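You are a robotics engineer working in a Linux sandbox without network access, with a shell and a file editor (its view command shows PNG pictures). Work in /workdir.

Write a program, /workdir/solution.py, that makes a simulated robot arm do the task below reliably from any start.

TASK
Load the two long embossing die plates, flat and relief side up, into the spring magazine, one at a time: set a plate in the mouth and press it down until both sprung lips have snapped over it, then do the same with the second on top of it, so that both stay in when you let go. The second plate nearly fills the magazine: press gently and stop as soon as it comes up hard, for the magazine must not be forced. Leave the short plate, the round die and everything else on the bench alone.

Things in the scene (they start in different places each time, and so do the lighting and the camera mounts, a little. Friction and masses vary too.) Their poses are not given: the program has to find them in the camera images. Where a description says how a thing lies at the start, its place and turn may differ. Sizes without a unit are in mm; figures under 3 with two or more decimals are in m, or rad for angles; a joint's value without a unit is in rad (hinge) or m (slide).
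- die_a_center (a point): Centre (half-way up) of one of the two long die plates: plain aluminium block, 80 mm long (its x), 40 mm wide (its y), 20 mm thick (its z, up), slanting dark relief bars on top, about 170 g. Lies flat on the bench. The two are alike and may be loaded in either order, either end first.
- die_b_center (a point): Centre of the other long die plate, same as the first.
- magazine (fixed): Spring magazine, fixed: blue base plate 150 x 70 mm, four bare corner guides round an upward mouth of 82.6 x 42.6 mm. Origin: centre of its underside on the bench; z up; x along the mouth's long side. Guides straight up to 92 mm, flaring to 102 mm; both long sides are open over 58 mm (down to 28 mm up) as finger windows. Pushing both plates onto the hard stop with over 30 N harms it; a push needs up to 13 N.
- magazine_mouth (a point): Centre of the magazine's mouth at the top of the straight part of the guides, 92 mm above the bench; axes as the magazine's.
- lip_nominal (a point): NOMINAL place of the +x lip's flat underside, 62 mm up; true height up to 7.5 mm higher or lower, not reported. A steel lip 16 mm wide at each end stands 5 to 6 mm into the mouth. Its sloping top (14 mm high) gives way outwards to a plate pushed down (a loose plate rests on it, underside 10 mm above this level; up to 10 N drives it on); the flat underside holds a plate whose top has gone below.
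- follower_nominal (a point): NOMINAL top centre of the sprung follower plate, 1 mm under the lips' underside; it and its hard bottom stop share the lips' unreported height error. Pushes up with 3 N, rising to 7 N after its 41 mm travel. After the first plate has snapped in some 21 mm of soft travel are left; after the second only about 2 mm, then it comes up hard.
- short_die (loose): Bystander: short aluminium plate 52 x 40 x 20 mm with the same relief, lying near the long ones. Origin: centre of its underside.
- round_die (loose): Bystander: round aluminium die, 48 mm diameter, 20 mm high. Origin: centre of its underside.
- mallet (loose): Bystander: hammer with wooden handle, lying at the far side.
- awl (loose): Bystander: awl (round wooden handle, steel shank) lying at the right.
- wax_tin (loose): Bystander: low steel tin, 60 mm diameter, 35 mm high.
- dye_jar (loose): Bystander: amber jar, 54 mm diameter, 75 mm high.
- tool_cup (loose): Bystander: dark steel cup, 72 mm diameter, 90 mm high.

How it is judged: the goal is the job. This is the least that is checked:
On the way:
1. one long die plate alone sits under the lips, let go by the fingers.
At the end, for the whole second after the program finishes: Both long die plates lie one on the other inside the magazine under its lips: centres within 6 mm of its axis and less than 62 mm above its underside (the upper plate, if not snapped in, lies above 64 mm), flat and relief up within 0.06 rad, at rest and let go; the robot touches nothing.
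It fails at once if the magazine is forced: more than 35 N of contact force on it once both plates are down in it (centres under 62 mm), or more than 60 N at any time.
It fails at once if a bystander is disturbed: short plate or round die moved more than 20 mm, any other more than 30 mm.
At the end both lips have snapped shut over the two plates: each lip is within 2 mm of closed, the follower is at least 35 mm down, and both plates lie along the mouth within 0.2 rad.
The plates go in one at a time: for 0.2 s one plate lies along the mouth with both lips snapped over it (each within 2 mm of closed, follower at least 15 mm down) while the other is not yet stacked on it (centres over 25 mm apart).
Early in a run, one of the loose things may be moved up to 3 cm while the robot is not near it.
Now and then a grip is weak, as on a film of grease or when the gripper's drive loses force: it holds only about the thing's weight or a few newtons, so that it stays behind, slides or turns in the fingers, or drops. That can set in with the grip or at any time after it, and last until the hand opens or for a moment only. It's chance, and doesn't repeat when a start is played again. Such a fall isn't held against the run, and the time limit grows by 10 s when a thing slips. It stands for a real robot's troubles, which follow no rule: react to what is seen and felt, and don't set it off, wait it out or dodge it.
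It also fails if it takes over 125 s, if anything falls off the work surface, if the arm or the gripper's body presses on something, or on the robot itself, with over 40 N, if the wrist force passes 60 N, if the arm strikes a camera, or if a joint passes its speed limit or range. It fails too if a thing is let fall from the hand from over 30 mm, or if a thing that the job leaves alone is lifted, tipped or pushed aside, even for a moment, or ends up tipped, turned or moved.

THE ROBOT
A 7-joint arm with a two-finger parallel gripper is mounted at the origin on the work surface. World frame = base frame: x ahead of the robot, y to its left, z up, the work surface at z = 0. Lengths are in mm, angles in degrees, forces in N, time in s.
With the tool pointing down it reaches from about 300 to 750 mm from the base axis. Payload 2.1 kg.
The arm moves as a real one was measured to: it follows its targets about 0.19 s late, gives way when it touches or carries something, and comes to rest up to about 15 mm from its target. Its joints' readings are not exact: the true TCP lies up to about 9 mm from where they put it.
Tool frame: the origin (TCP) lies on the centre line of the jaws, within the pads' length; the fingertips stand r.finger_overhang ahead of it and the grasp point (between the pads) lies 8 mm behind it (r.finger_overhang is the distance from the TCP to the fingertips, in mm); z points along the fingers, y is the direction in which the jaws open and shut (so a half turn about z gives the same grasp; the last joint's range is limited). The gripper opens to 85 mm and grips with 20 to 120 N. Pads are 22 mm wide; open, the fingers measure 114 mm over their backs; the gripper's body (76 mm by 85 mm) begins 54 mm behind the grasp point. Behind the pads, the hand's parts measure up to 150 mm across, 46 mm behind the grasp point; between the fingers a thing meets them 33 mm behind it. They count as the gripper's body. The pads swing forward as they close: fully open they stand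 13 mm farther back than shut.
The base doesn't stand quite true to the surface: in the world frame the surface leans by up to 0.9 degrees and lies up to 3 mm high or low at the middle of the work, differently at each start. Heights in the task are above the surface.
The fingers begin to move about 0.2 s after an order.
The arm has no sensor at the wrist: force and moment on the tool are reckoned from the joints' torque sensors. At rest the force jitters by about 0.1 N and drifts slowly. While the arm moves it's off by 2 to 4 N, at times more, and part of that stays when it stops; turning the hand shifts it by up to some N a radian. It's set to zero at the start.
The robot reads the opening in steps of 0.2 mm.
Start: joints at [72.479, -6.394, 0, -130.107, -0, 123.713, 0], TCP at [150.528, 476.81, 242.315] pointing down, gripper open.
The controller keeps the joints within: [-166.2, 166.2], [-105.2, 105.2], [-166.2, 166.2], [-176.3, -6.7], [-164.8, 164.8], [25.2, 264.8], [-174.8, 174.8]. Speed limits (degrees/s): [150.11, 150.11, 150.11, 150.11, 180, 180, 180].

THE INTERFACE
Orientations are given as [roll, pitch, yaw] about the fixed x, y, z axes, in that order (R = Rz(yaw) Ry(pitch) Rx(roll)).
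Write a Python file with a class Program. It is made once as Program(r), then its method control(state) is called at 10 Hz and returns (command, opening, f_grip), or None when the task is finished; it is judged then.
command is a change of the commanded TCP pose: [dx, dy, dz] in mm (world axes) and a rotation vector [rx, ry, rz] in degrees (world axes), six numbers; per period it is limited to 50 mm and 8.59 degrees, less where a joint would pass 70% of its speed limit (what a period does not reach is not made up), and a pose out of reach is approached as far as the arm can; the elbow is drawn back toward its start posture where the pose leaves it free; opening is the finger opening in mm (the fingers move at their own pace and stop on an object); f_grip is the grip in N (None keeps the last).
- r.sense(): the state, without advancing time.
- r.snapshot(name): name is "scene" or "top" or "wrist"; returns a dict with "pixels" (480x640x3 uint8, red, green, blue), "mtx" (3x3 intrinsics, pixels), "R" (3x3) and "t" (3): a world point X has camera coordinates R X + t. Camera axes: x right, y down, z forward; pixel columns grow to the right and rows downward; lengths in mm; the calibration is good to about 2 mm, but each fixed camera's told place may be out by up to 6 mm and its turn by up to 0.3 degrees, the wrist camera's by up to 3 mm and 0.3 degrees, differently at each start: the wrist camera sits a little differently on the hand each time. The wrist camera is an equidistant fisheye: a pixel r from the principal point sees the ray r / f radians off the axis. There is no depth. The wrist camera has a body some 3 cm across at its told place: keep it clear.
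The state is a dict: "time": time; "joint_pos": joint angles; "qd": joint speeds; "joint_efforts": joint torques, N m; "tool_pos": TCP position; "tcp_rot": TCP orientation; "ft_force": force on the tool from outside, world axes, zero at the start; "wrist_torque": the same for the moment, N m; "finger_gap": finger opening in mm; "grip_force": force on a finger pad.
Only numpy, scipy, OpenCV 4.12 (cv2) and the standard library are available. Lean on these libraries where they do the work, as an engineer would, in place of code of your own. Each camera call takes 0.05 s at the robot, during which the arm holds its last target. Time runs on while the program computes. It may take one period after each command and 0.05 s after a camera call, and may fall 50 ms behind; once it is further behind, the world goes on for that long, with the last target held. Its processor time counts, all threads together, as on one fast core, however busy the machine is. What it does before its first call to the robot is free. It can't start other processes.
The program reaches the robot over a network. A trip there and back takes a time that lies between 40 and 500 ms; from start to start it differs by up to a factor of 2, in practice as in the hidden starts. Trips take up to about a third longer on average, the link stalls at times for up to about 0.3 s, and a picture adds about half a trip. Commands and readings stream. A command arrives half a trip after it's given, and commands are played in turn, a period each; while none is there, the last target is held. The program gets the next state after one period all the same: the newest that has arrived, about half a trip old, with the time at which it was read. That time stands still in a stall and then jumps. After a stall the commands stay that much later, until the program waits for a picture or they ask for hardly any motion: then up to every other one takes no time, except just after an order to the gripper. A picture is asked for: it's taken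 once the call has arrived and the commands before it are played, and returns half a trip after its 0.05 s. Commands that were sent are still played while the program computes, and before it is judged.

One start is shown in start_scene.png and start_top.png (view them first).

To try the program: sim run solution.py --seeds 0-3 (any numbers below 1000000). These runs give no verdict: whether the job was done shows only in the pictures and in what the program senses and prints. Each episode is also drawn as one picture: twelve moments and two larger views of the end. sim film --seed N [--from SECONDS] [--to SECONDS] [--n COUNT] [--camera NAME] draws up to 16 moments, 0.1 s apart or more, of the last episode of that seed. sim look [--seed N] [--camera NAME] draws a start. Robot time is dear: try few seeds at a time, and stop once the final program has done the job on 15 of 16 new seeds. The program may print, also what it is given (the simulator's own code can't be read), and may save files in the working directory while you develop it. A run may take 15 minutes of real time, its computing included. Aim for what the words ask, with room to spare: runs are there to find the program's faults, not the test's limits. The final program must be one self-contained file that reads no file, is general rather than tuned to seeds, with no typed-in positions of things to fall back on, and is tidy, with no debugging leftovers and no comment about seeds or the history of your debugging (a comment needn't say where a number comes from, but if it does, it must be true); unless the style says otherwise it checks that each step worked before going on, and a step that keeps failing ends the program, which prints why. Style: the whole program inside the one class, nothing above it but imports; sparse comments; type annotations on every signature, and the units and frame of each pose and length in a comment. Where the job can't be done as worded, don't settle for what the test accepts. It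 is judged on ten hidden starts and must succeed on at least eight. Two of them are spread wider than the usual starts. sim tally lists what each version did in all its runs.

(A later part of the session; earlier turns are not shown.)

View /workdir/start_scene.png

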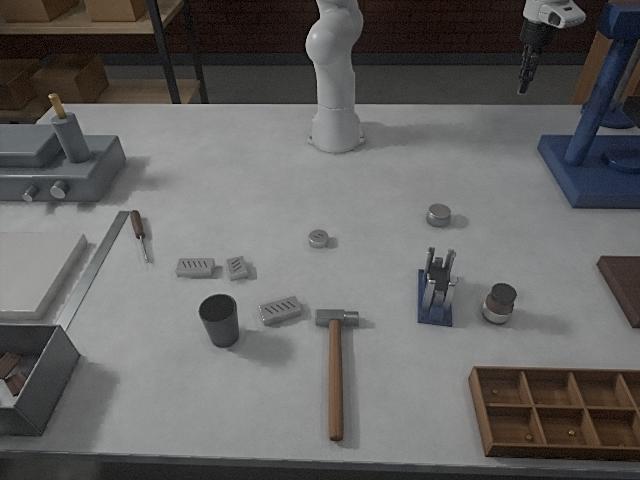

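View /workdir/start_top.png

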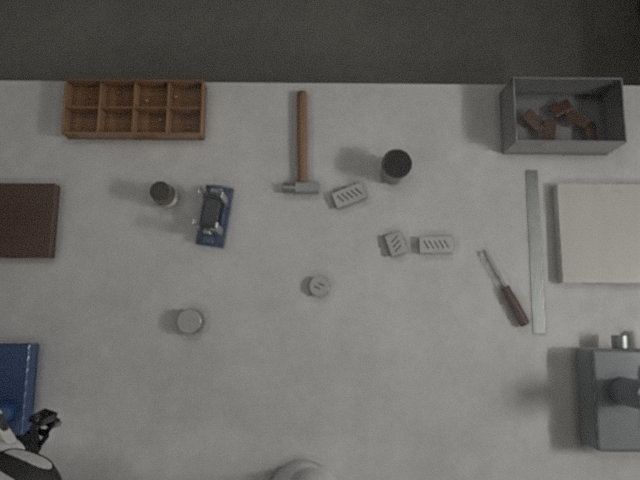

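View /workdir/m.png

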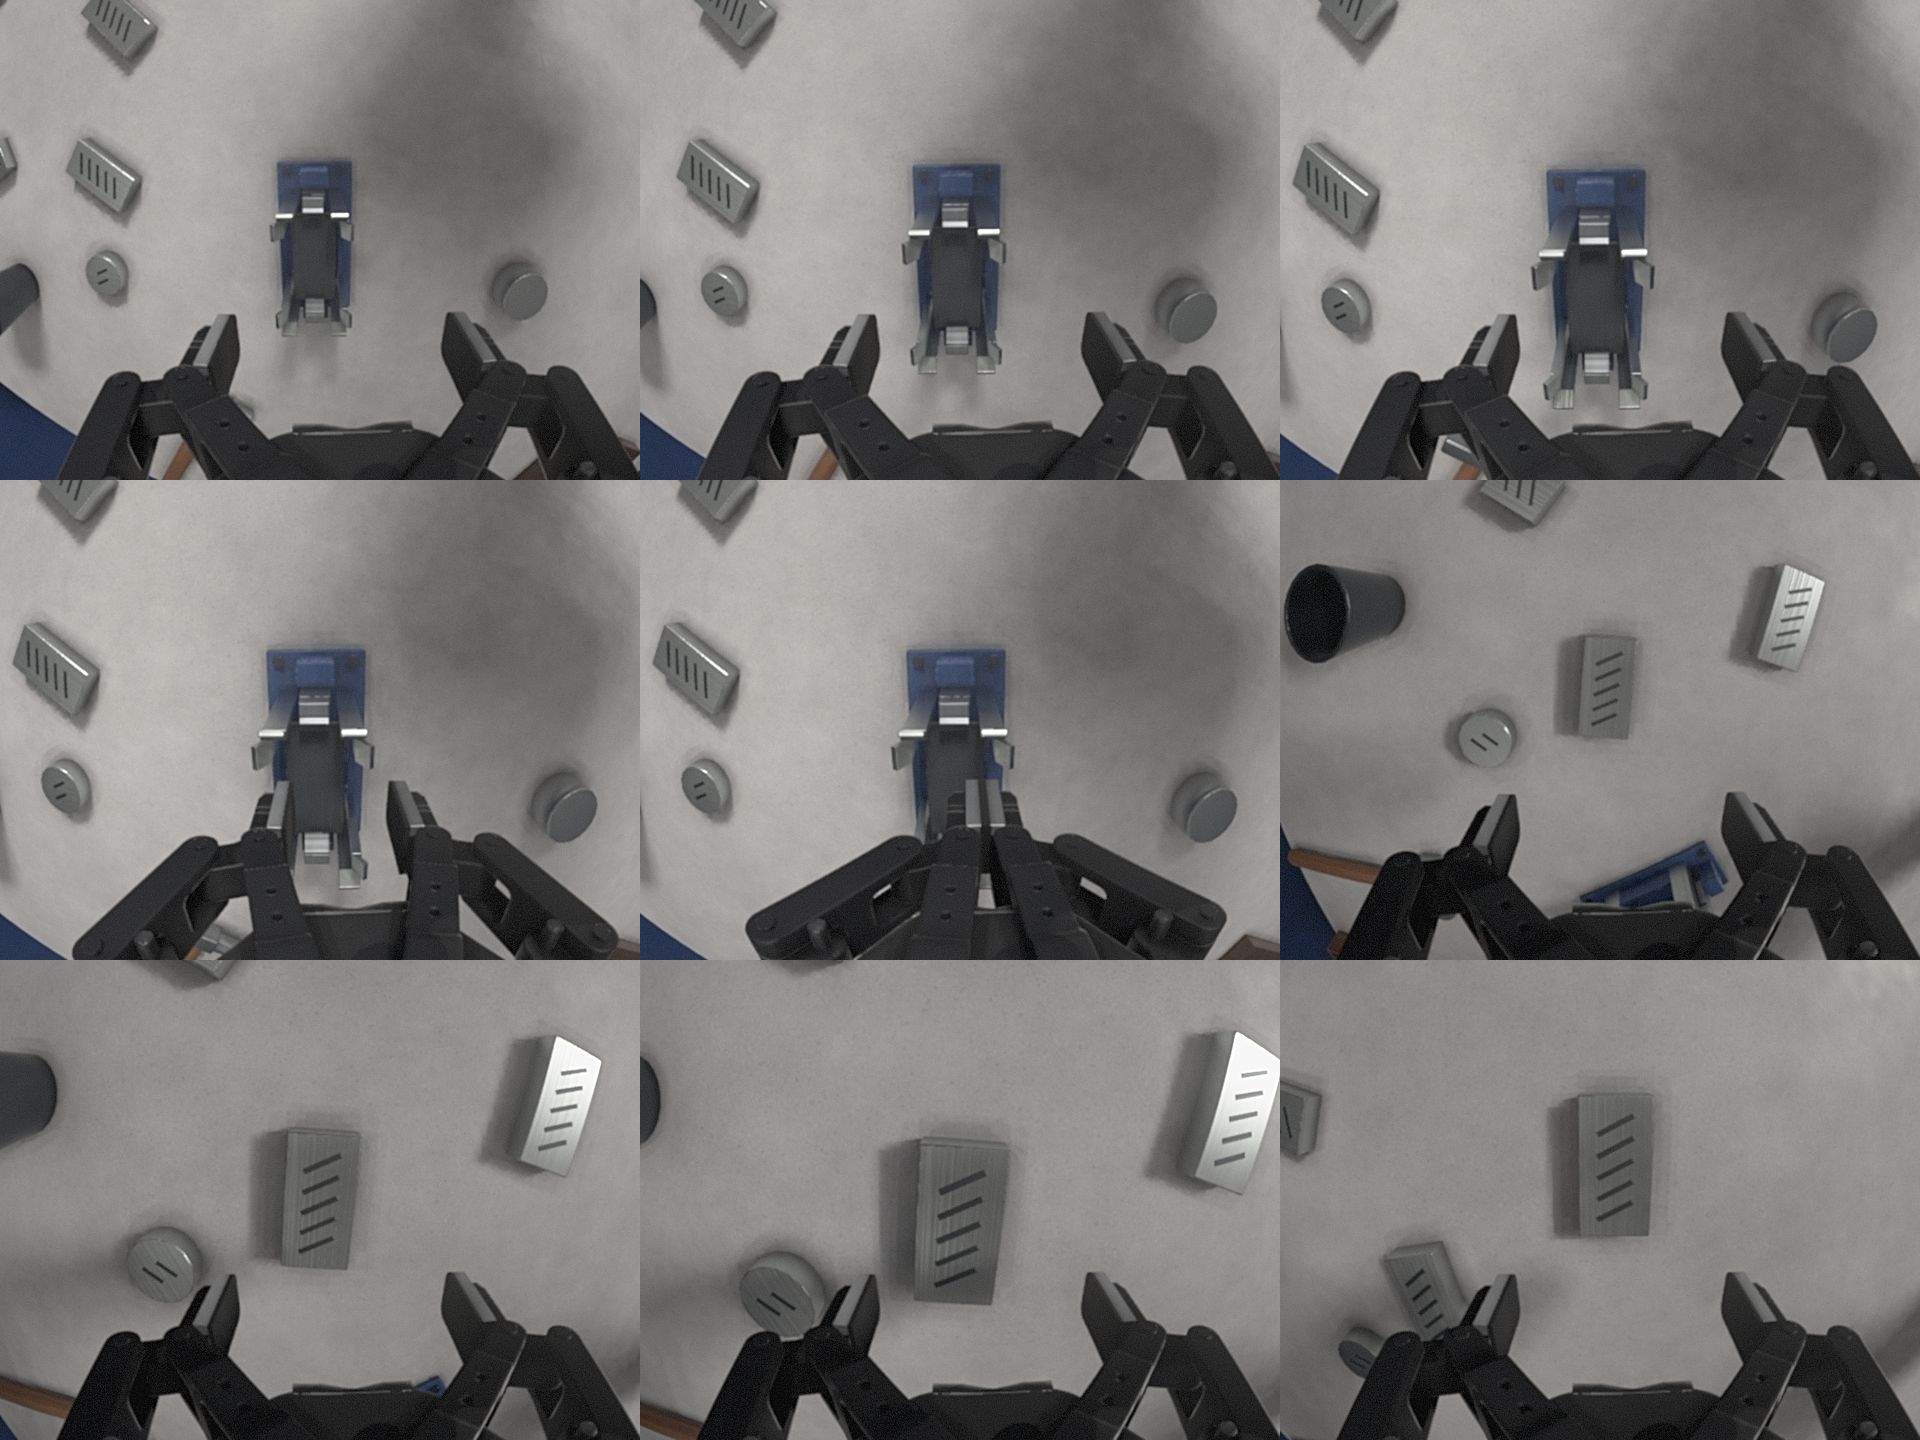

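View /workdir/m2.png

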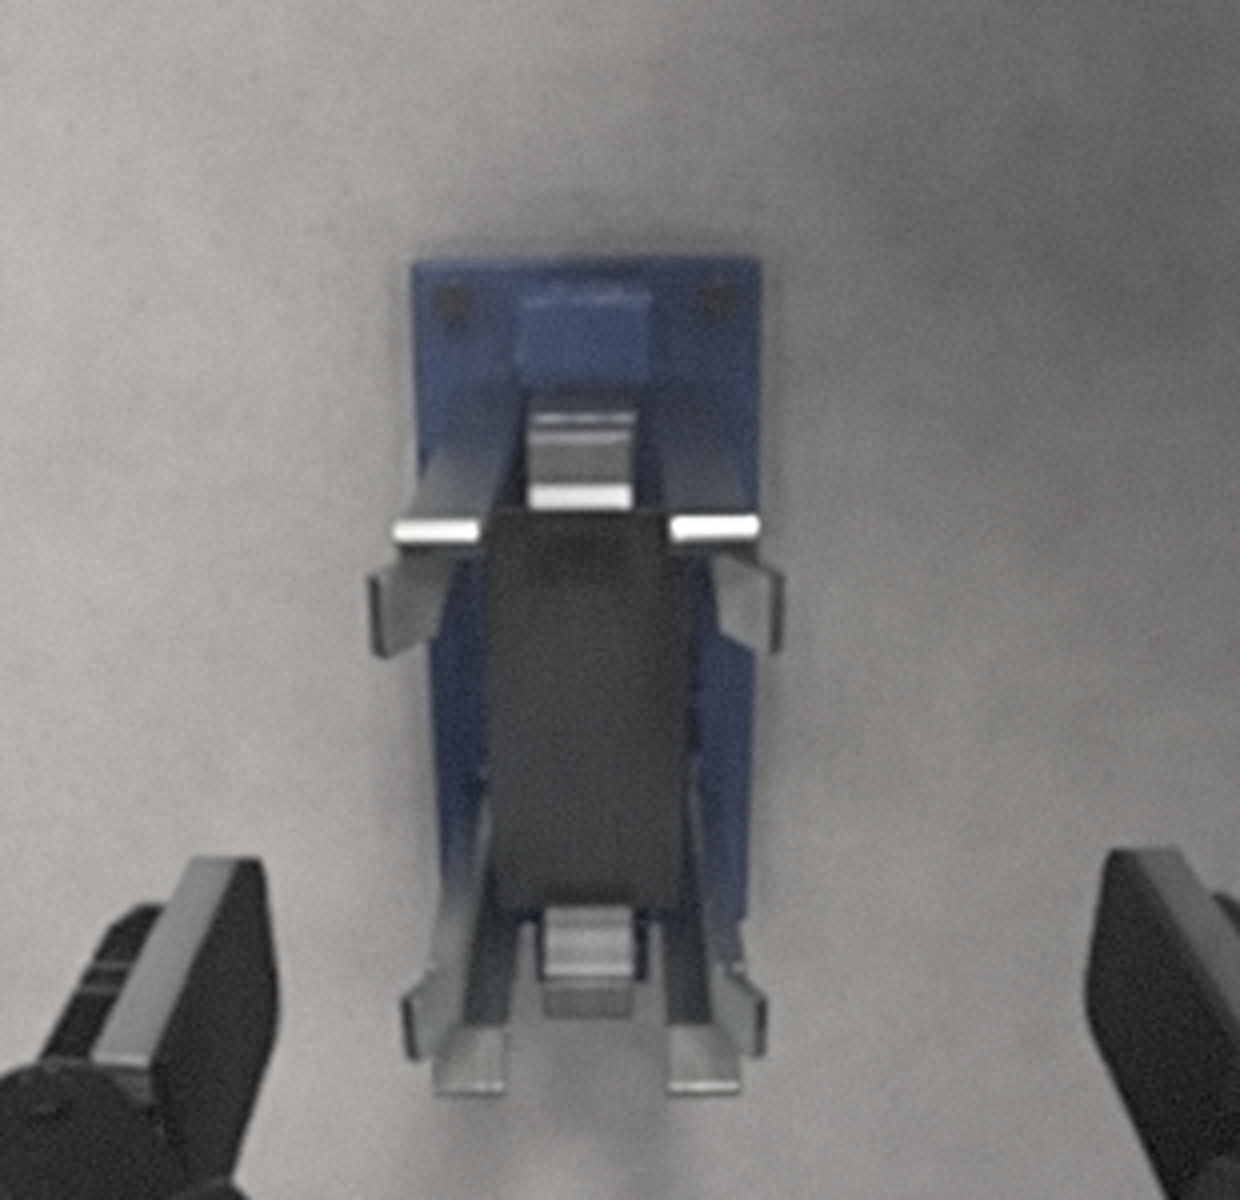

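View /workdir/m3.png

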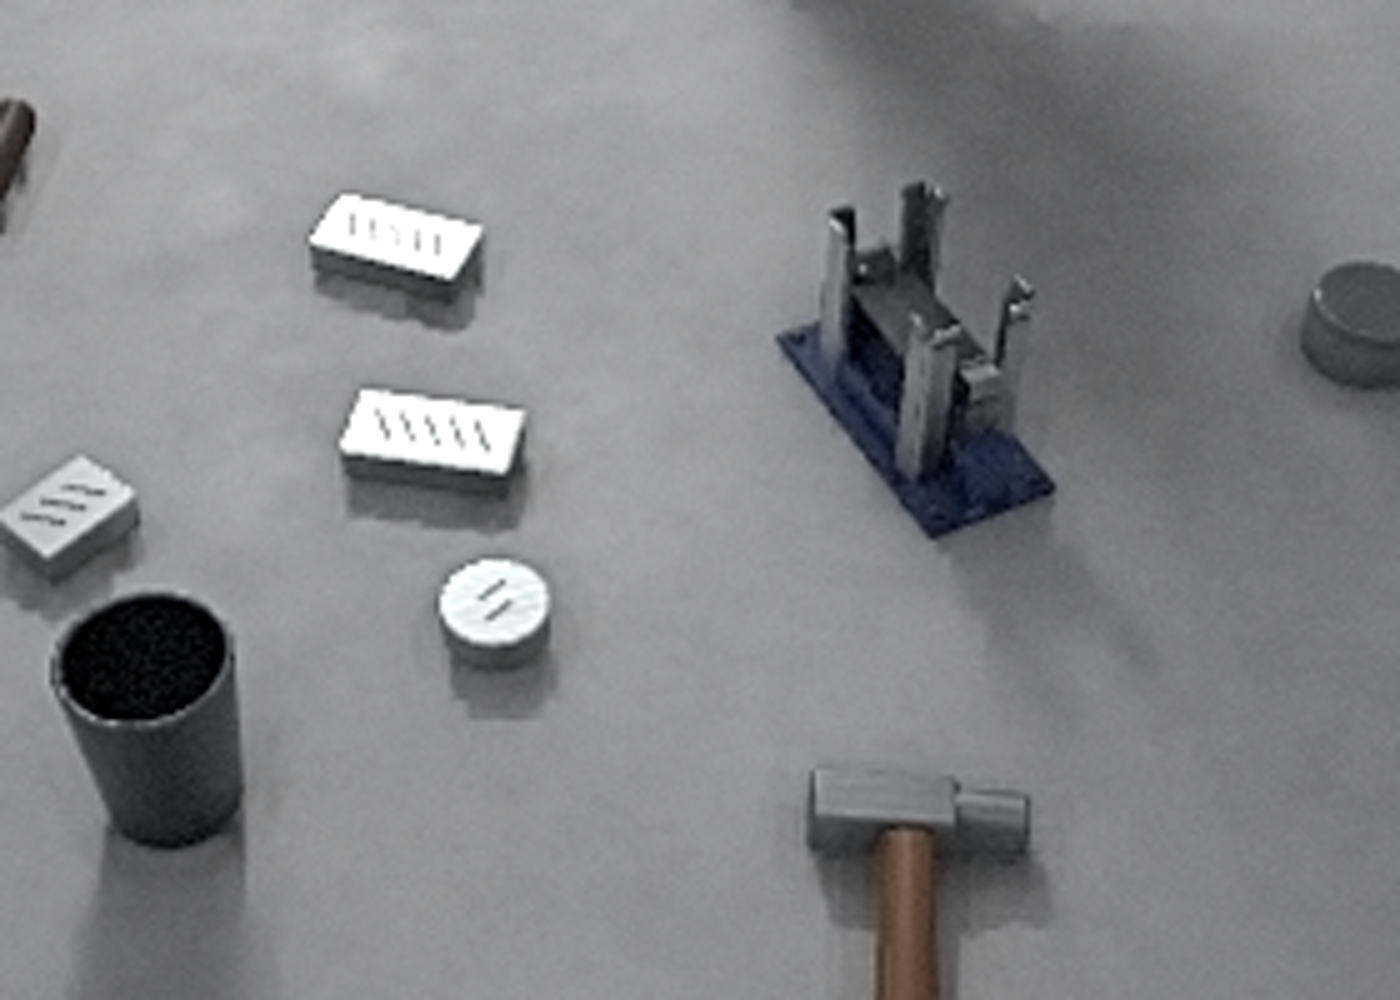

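```bash
cd /workdir; cat > kin.py <<'E'
import numpy as np
from scipy.spatial.transform import Rotation as Ro
DH=[(0,333,0),(0,0,-90),(0,316,90),(82.5,0,90),(-82.5,384,-90),(0,0,90),(88,0,90)]
def fk(q,L=107):
    T=np.eye(4);ax=[];o=[]
    for (a,d,al),t in zip(DH,np.radians(q)):
        ca,sa=np.cos(np.radians(al)),np.sin(np.radians(al));c,s=np.cos(t),np.sin(t)
        T=T@np.array([[c,-s,0,a],[s*ca,c*ca,-sa,-d*sa],[s*sa,c*sa,ca,d*ca],[0,0,0,1]])
        ax.append(T[:3,2]);o.append(T[:3,3])
    p=T[:3,3]+T[:3,2]*L
    ax=np.array(ax);o=np.array(o)
    return p,T[:3,:3],np.vstack([np.cross(ax,p-o).T/1000,ax.T])
E
cat > v1.py <<'E'
import pickle
from kin import *
np.set_printoptions(precision=2,suppress=True,linewidth=200)
log,sh=pickle.load(open('d/p0.pkl','rb'))
st=log[0][0];p,R,J=fk(st['joint_pos']);print(R.T@(st['tool_pos']-p),Ro.from_matrix(R).as_euler('xyz',degrees=True))
L=107+(R.T@(st['tool_pos']-p))[2]
Rd=Ro.from_euler('xyz',[180,0,31.1],degrees=True)
Kq=np.diag([40,30,50,25,35,25,10.]);Kx=np.diag([750,750,750,15,15,15.])
for i,(st,pc) in enumerate(log):
    if 15<st['time']<33.3 and i%3==0:
        pc=log[i-5][1]
        p,R,J=fk(st['joint_pos'],L); Jf=fk(st['joint_pos'])[2]
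        e=np.r_[(pc-st['tool_pos'])/1000,(Rd*Ro.from_euler('xyz',st['tcp_rot'],degrees=True).inv()).as_rotvec()]
        dq=np.linalg.pinv(J)@e
        print(f"{st['time']:.1f}",np.degrees(dq),(Kq+Jf.T@Kx@Jf)@dq,(log[i+1][0]['joint_pos']-log[i-1][0]['joint_pos'])*5)
E
python3 v1.py
cat > v2.py <<'E'
import pickle,numpy as np,cv2
log,sh=pickle.load(open('d/p0.pkl','rb'))
W=[s[1] for s in sh if s[0]=='wrist'][1:]
def proj(im,X):
    c=X@im['R'].T+im['t'];r=np.hypot(c[...,0],c[...,1]);k=np.arctan2(r,c[...,2])/r*im['mtx'][0,0]
    return c[...,:2]*k[...,None]+im['mtx'][:2,2]
def rect(im,c,yaw,z,w,h,s):
    u,v=np.meshgrid(np.arange(-w,w,s),np.arange(-h,h,s));a=np.radians(yaw)
    X=np.stack([c[0]+u*np.cos(a)+v*np.sin(a),c[1]+u*np.sin(a)-v*np.cos(a),u*0+z],-1)
    return cv2.remap(im['pixels'][...,::-1],proj(im,X).astype(np.float32),None,cv2.INTER_CUBIC)
cv2.imwrite('m.png',np.vstack([rect(W[i],(522,-134),90,20,60,30,.1) for i in (5,6,7)]))
cv2.imwrite('m2.png',cv2.resize(W[2]['pixels'][150:430,230:400,::-1],None,fx=6,fy=6,interpolation=cv2.INTER_CUBIC))
E
python3 v2.py
```

View /workdir/m.png

View /workdir/m2.png

```text
[ -0.   -0.  162.4] [-180.      0.12   72.48]
15.2 [ 0.   -0.3  -0.1  -0.16  1.01  0.72 -1.27] [-0.13 -1.25 -0.22  1.02  0.65  0.74 -0.33] [-1.91 -0.    1.89  0.    0.11 -0.   -0.09]
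15.5 [ 0.   -0.3  -0.1  -0.16  1.01  0.72 -1.27] [-0.14 -1.25 -0.23  1.02  0.65  0.74 -0.33] [-0.07  0.    0.07 -0.    0.01  0.01 -0.01]
15.8 [ 0.   -0.09 -0.1   0.1   1.02  0.63 -1.29] [-0.16 -1.14 -0.25  1.45  0.65  0.79 -0.33] [-0.63  0.    0.46 -0.    0.06  0.21 -0.2 ]
16.1 [ 0.01  0.22 -0.09  0.44  1.04  0.52 -1.29] [-0.13 -0.86 -0.22  1.91  0.66  0.84 -0.33] [-0.59  0.    0.45  0.48  0.06  0.   -0.19]
16.4 [ 0.01  0.54 -0.1   0.65  1.05  0.45 -1.3 ] [-0.14 -0.25 -0.23  1.85  0.67  0.76 -0.33] [-0.55  0.01  0.4   0.59  0.05  0.   -0.18]
16.7 [ 0.    0.77 -0.09  0.82  1.07  0.38 -1.31] [-0.14  0.17 -0.23  1.84  0.68  0.69 -0.33] [-0.51  0.78  0.37  1.02  0.05  0.   -0.18]
17.0 [-0.    0.76 -0.08  0.85  1.08  0.3  -1.32] [-0.15  0.13 -0.22  1.9   0.68  0.66 -0.34] [-0.51  1.16  0.38  1.24  0.05  0.   -0.17]
17.3 [-0.    0.52 -0.07  0.6   1.06  0.32 -1.29] [-0.12 -0.06 -0.19  1.52  0.68  0.59 -0.33] [-0.3   0.01  0.46 -0.    0.02 -0.   -0.  ]
17.6 [-0.01  0.21 -0.08  0.21  1.04  0.4  -1.24] [-0.14 -0.17 -0.21  0.8   0.67  0.45 -0.31] [-0.26 -0.    0.39  0.    0.02  0.   -0.  ]
17.9 [-0.01 -0.1  -0.07 -0.18  1.02  0.47 -1.18] [-0.14 -0.28 -0.2   0.08  0.67  0.32 -0.29] [-0.19 -0.    0.31 -0.    0.03  0.    0.  ]
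18.2 [-0.01 -0.42 -0.07 -0.53  1.    0.55 -1.13] [-0.13 -0.48 -0.19 -0.48  0.66  0.23 -0.27] [-0.18 -0.    0.33 -0.42  0.04  0.   -0.  ]
18.5 [-0.   -0.73 -0.07 -0.75  0.98  0.63 -1.08] [-0.13 -1.08 -0.19 -0.45  0.65  0.3  -0.25] [-0.15 -0.    0.29 -0.62  0.03 -0.   -0.  ]
18.8 [-0.   -1.05 -0.06 -0.97  0.95  0.7  -1.02] [-0.12 -1.68 -0.18 -0.41  0.64  0.38 -0.24] [-0.12 -0.    0.25 -0.57  0.03 -0.   -0.  ]
19.1 [-0.   -1.36 -0.06 -1.2   0.93  0.78 -0.97] [-0.11 -2.22 -0.16 -0.45  0.64  0.43 -0.22] [-0.1  -0.01  0.25 -0.65  0.04  0.   -0.  ]
19.4 [-0.   -1.58 -0.06 -1.35  0.91  0.85 -0.92] [-0.11 -2.64 -0.16 -0.41  0.63  0.5  -0.2 ] [-0.06 -0.72  0.18 -0.93  0.03 -0.   -0.  ]
19.7 [ 0.01 -1.57 -0.06 -1.37  0.89  0.92 -0.87] [-0.1  -2.59 -0.16 -0.47  0.62  0.53 -0.18] [-0.04 -1.12  0.17 -1.23  0.03  0.   -0.  ]
20.0 [ 0.01 -1.56 -0.07 -1.38  0.88  0.98 -0.82] [-0.09 -2.54 -0.16 -0.48  0.62  0.57 -0.17] [-0.02 -0.99  0.15 -1.12  0.02  0.02 -0.  ]
20.3 [ 0.01 -1.32 -0.08 -1.12  0.88  0.92 -0.84] [-0.12 -2.37 -0.2  -0.09  0.62  0.62 -0.17] [-0.16 -0.    0.    0.   -0.    0.23 -0.  ]
20.6 [ 0.02 -1.01 -0.08 -0.73  0.89  0.78 -0.89] [-0.1  -2.2  -0.18  0.55  0.62  0.69 -0.19] [-0.14 -0.    0.   -0.    0.    0.23 -0.  ]
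20.9 [ 0.02 -0.69 -0.08 -0.34  0.91  0.63 -0.95] [-0.11 -2.04 -0.2   1.19  0.61  0.76 -0.21] [-0.14 -0.   -0.   -0.    0.    0.25  0.  ]
21.2 [ 0.02 -0.38 -0.08  0.04  0.92  0.49 -1.  ] [-0.11 -1.87 -0.2   1.83  0.61  0.83 -0.23] [-0.13 -0.   -0.    0.1   0.    0.14 -0.  ]
21.5 [ 0.02 -0.06 -0.09  0.31  0.93  0.42 -1.06] [-0.12 -1.43 -0.21  2.02  0.61  0.82 -0.25] [-0.12 -0.    0.03  0.58 -0.    0.    0.  ]
21.8 [ 0.04  0.08 -0.05  0.38  0.95  0.38 -0.91] [ 0.05 -1.07 -0.04  1.87  0.64  0.75 -0.2 ] [ 0.   -0.    0.69  0.1   0.07 -0.    0.  ]
22.1 [ 0.06  0.14 -0.02  0.42  0.92  0.37 -0.67] [ 0.14 -0.99  0.07  1.9   0.66  0.74 -0.12] [ 0.   -0.    0.65  0.1   0.17 -0.   -0.  ]
22.4 [ 0.09  0.2   0.02  0.46  0.89  0.35 -0.43] [ 0.33 -0.88  0.27  1.89  0.67  0.73 -0.03] [-0.   -0.    0.68  0.12  0.17 -0.   -0.  ]
22.7 [ 0.12  0.26  0.06  0.5   0.86  0.34 -0.19] [ 0.49 -0.76  0.45  1.88  0.67  0.72  0.05] [-0.    0.    0.66  0.12  0.17  0.    0.  ]
23.0 [0.16 0.32 0.11 0.55 0.83 0.32 0.06] [ 0.73 -0.66  0.71  1.89  0.68  0.71  0.13] [ 0.    0.    0.55  0.1   0.13 -0.   -0.  ]
23.3 [ 0.08  0.3   0.03  0.51  0.82  0.33 -0.03] [ 0.25 -0.63  0.22  1.79  0.68  0.68  0.12] [ 0. -0.  0.  0.  0.  0. -0.]
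23.6 [-0.04  0.24 -0.1   0.44  0.8   0.35 -0.27] [-0.54 -0.65 -0.6   1.65  0.67  0.65  0.08] [-0.13 -0.   -0.   -0.   -0.    0.   -0.  ]
23.9 [-0.09  0.18 -0.16  0.36  0.8   0.36 -0.52] [-0.84 -0.67 -0.92  1.52  0.64  0.63 -0.  ] [-0.71 -0.    0.    0.    0.    0.    0.  ]
24.2 [-0.12  0.12 -0.2   0.29  0.79  0.38 -0.77] [-0.99 -0.69 -1.09  1.38  0.6   0.6  -0.09] [-0.64 -0.   -0.    0.    0.   -0.   -0.  ]
24.5 [-0.14  0.07 -0.23  0.22  0.79  0.39 -1.02] [-1.09 -0.71 -1.2   1.25  0.55  0.58 -0.19] [-0.65  0.    0.    0.   -0.   -0.   -0.  ]
24.8 [-0.16  0.01 -0.26  0.15  0.78  0.41 -1.28] [-1.22 -0.73 -1.34  1.12  0.51  0.56 -0.29] [-0.64  0.   -0.    0.    0.   -0.   -0.03]
25.1 [-0.18 -0.04 -0.29  0.09  0.78  0.42 -1.41] [-1.32 -0.74 -1.45  1.    0.49  0.53 -0.34] [-0.77 -0.   -0.07 -0.   -0.   -0.   -0.76]
25.4 [-0.18 -0.09 -0.29  0.02  0.77  0.43 -1.42] [-1.33 -0.76 -1.45  0.88  0.48  0.51 -0.34] [-0.61 -0.   -0.26 -0.    0.    0.   -0.86]
25.7 [-0.18 -0.14 -0.29 -0.04  0.77  0.44 -1.41] [-1.32 -0.78 -1.45  0.77  0.48  0.49 -0.34] [-0.59  0.   -0.22  0.    0.   -0.   -0.81]
26.0 [-0.18 -0.19 -0.29 -0.1   0.76  0.45 -1.41] [-1.33 -0.8  -1.45  0.66  0.48  0.47 -0.34] [-0.57 -0.   -0.16  0.   -0.   -0.   -0.71]
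26.3 [-0.1  -0.17 -0.2  -0.08  0.77  0.45 -1.26] [-0.81 -0.79 -0.91  0.7   0.48  0.48 -0.32] [ 0.  0.  0. -0.  0.  0.  0.]
26.6 [ 0.03 -0.12 -0.07 -0.01  0.78  0.43 -1.01] [ 0.   -0.77 -0.08  0.81  0.48  0.5  -0.27] [-0. -0.  0. -0.  0. -0.  0.]
26.9 [ 0.15 -0.07  0.07  0.05  0.79  0.42 -0.77] [ 0.8  -0.76  0.75  0.93  0.49  0.52 -0.23] [ 0.   -0.    0.05 -0.    0.    0.   -0.  ]
27.2 [ 0.21 -0.02  0.14  0.11  0.81  0.41 -0.52] [ 1.2  -0.74  1.17  1.05  0.53  0.55 -0.16] [-0.    0.    0.66  0.   -0.   -0.   -0.  ]
27.5 [ 0.24  0.03  0.18  0.18  0.83  0.39 -0.28] [ 1.36 -0.72  1.34  1.17  0.58  0.57 -0.06] [-0.   -0.    0.57 -0.    0.    0.   -0.  ]
27.8 [ 0.24 -0.12  0.18  0.25  0.84  0.16 -0.2 ] [ 1.32 -1.29  1.3   1.64  0.6   0.57 -0.03] [ 0.   -0.    0.01  0.   -0.    0.   -0.  ]
28.1 [ 0.24 -0.38  0.18  0.28  0.84 -0.17 -0.21] [ 1.32 -2.02  1.3   2.09  0.6   0.5  -0.03] [ 0.   -0.   -0.    0.42  0.    0.   -0.  ]
28.4 [ 0.24 -0.64  0.18  0.22  0.84 -0.5  -0.21] [ 1.33 -2.5   1.31  2.13  0.61  0.33 -0.03] [-0.    0.   -0.    0.47 -0.   -0.    0.  ]
28.7 [ 0.24 -0.89  0.18  0.15  0.85 -0.84 -0.21] [ 1.33 -2.95  1.31  2.15  0.61  0.15 -0.03] [ 0.   -0.08  0.    0.41 -0.    0.   -0.  ]
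29.0 [ 0.24 -1.04  0.18  0.16  0.85 -1.17 -0.22] [ 1.33 -3.21  1.31  2.18  0.61 -0.04 -0.03] [ 0.   -0.66  0.    0.07 -0.   -0.   -0.  ]
29.3 [ 0.25 -1.05  0.18  0.24  0.85 -1.51 -0.22] [ 1.34 -3.19  1.31  2.15  0.61 -0.26 -0.03] [-0.   -0.76  0.    0.    0.   -0.   -0.  ]
29.6 [ 0.25 -1.07  0.17  0.32  0.86 -1.84 -0.22] [ 1.34 -3.23  1.31  2.19  0.61 -0.45 -0.03] [ 0.   -0.65 -0.    0.    0.    0.    0.  ]
29.9 [ 0.25 -1.1   0.17  0.39  0.86 -2.12 -0.23] [ 1.34 -3.29  1.3   2.24  0.61 -0.6  -0.03] [-0.   -0.75  0.    0.17  0.   -0.72 -0.  ]
30.2 [ 0.26 -1.09  0.17  0.4   0.86 -2.13 -0.23] [ 1.35 -3.29  1.3   2.24  0.62 -0.62 -0.03] [-0.   -0.85 -0.    0.3   0.   -1.13  0.  ]
30.5 [ 0.26 -1.1   0.17  0.41  0.86 -2.15 -0.23] [ 1.36 -3.32  1.31  2.27  0.62 -0.62 -0.03] [ 0.   -0.75  0.    0.25  0.   -0.97  0.  ]
30.8 [ 0.26 -0.9   0.16  0.36  0.85 -1.93 -0.22] [ 1.36 -2.66  1.31  1.77  0.62 -0.64 -0.03] [-0. -0.  0.  0.  0. -0. -0.]
31.1 [ 0.26 -0.65  0.16  0.27  0.85 -1.59 -0.22] [ 1.36 -1.8   1.3   1.1   0.61 -0.63 -0.03] [-0.  0. -0.  0. -0.  0.  0.]
31.4 [ 0.26 -0.4   0.16  0.18  0.84 -1.26 -0.21] [ 1.36 -0.93  1.31  0.42  0.61 -0.63 -0.03] [ 0.  0. -0.  0. -0. -0. -0.]
31.7 [ 0.26 -0.16  0.16  0.1   0.84 -0.92 -0.21] [ 1.36 -0.07  1.3  -0.25  0.61 -0.62 -0.03] [-0.    0.06 -0.   -0.03 -0.    0.   -0.  ]
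32.0 [ 0.26 -0.    0.16  0.04  0.84 -0.59 -0.2 ] [ 1.35  0.37  1.3  -0.53  0.61 -0.5  -0.03] [ 0.    0.72  0.   -0.08 -0.   -0.   -0.  ]
32.3 [ 0.25 -0.01  0.17 -0.04  0.83 -0.25 -0.2 ] [ 1.35  0.28  1.31 -0.44  0.61 -0.27 -0.03] [-0.    0.78  0.    0.    0.    0.    0.  ]
32.6 [ 0.25  0.01  0.17 -0.12  0.83  0.08 -0.2 ] [ 1.35  0.32  1.31 -0.47  0.6  -0.07 -0.03] [-0.    0.68  0.    0.   -0.   -0.    0.  ]
32.9 [ 0.24  0.05  0.17 -0.2   0.83  0.42 -0.19] [ 1.34  0.39  1.31 -0.52  0.6   0.12 -0.03] [-0.    0.76  0.   -0.    0.    0.    0.  ]
33.2 [ 0.24  0.07  0.17 -0.28  0.82  0.75 -0.19] [ 1.34  0.41  1.31 -0.52  0.6   0.32 -0.03] [-0.    0.79  0.    0.   -0.    0.    0.  ]
```

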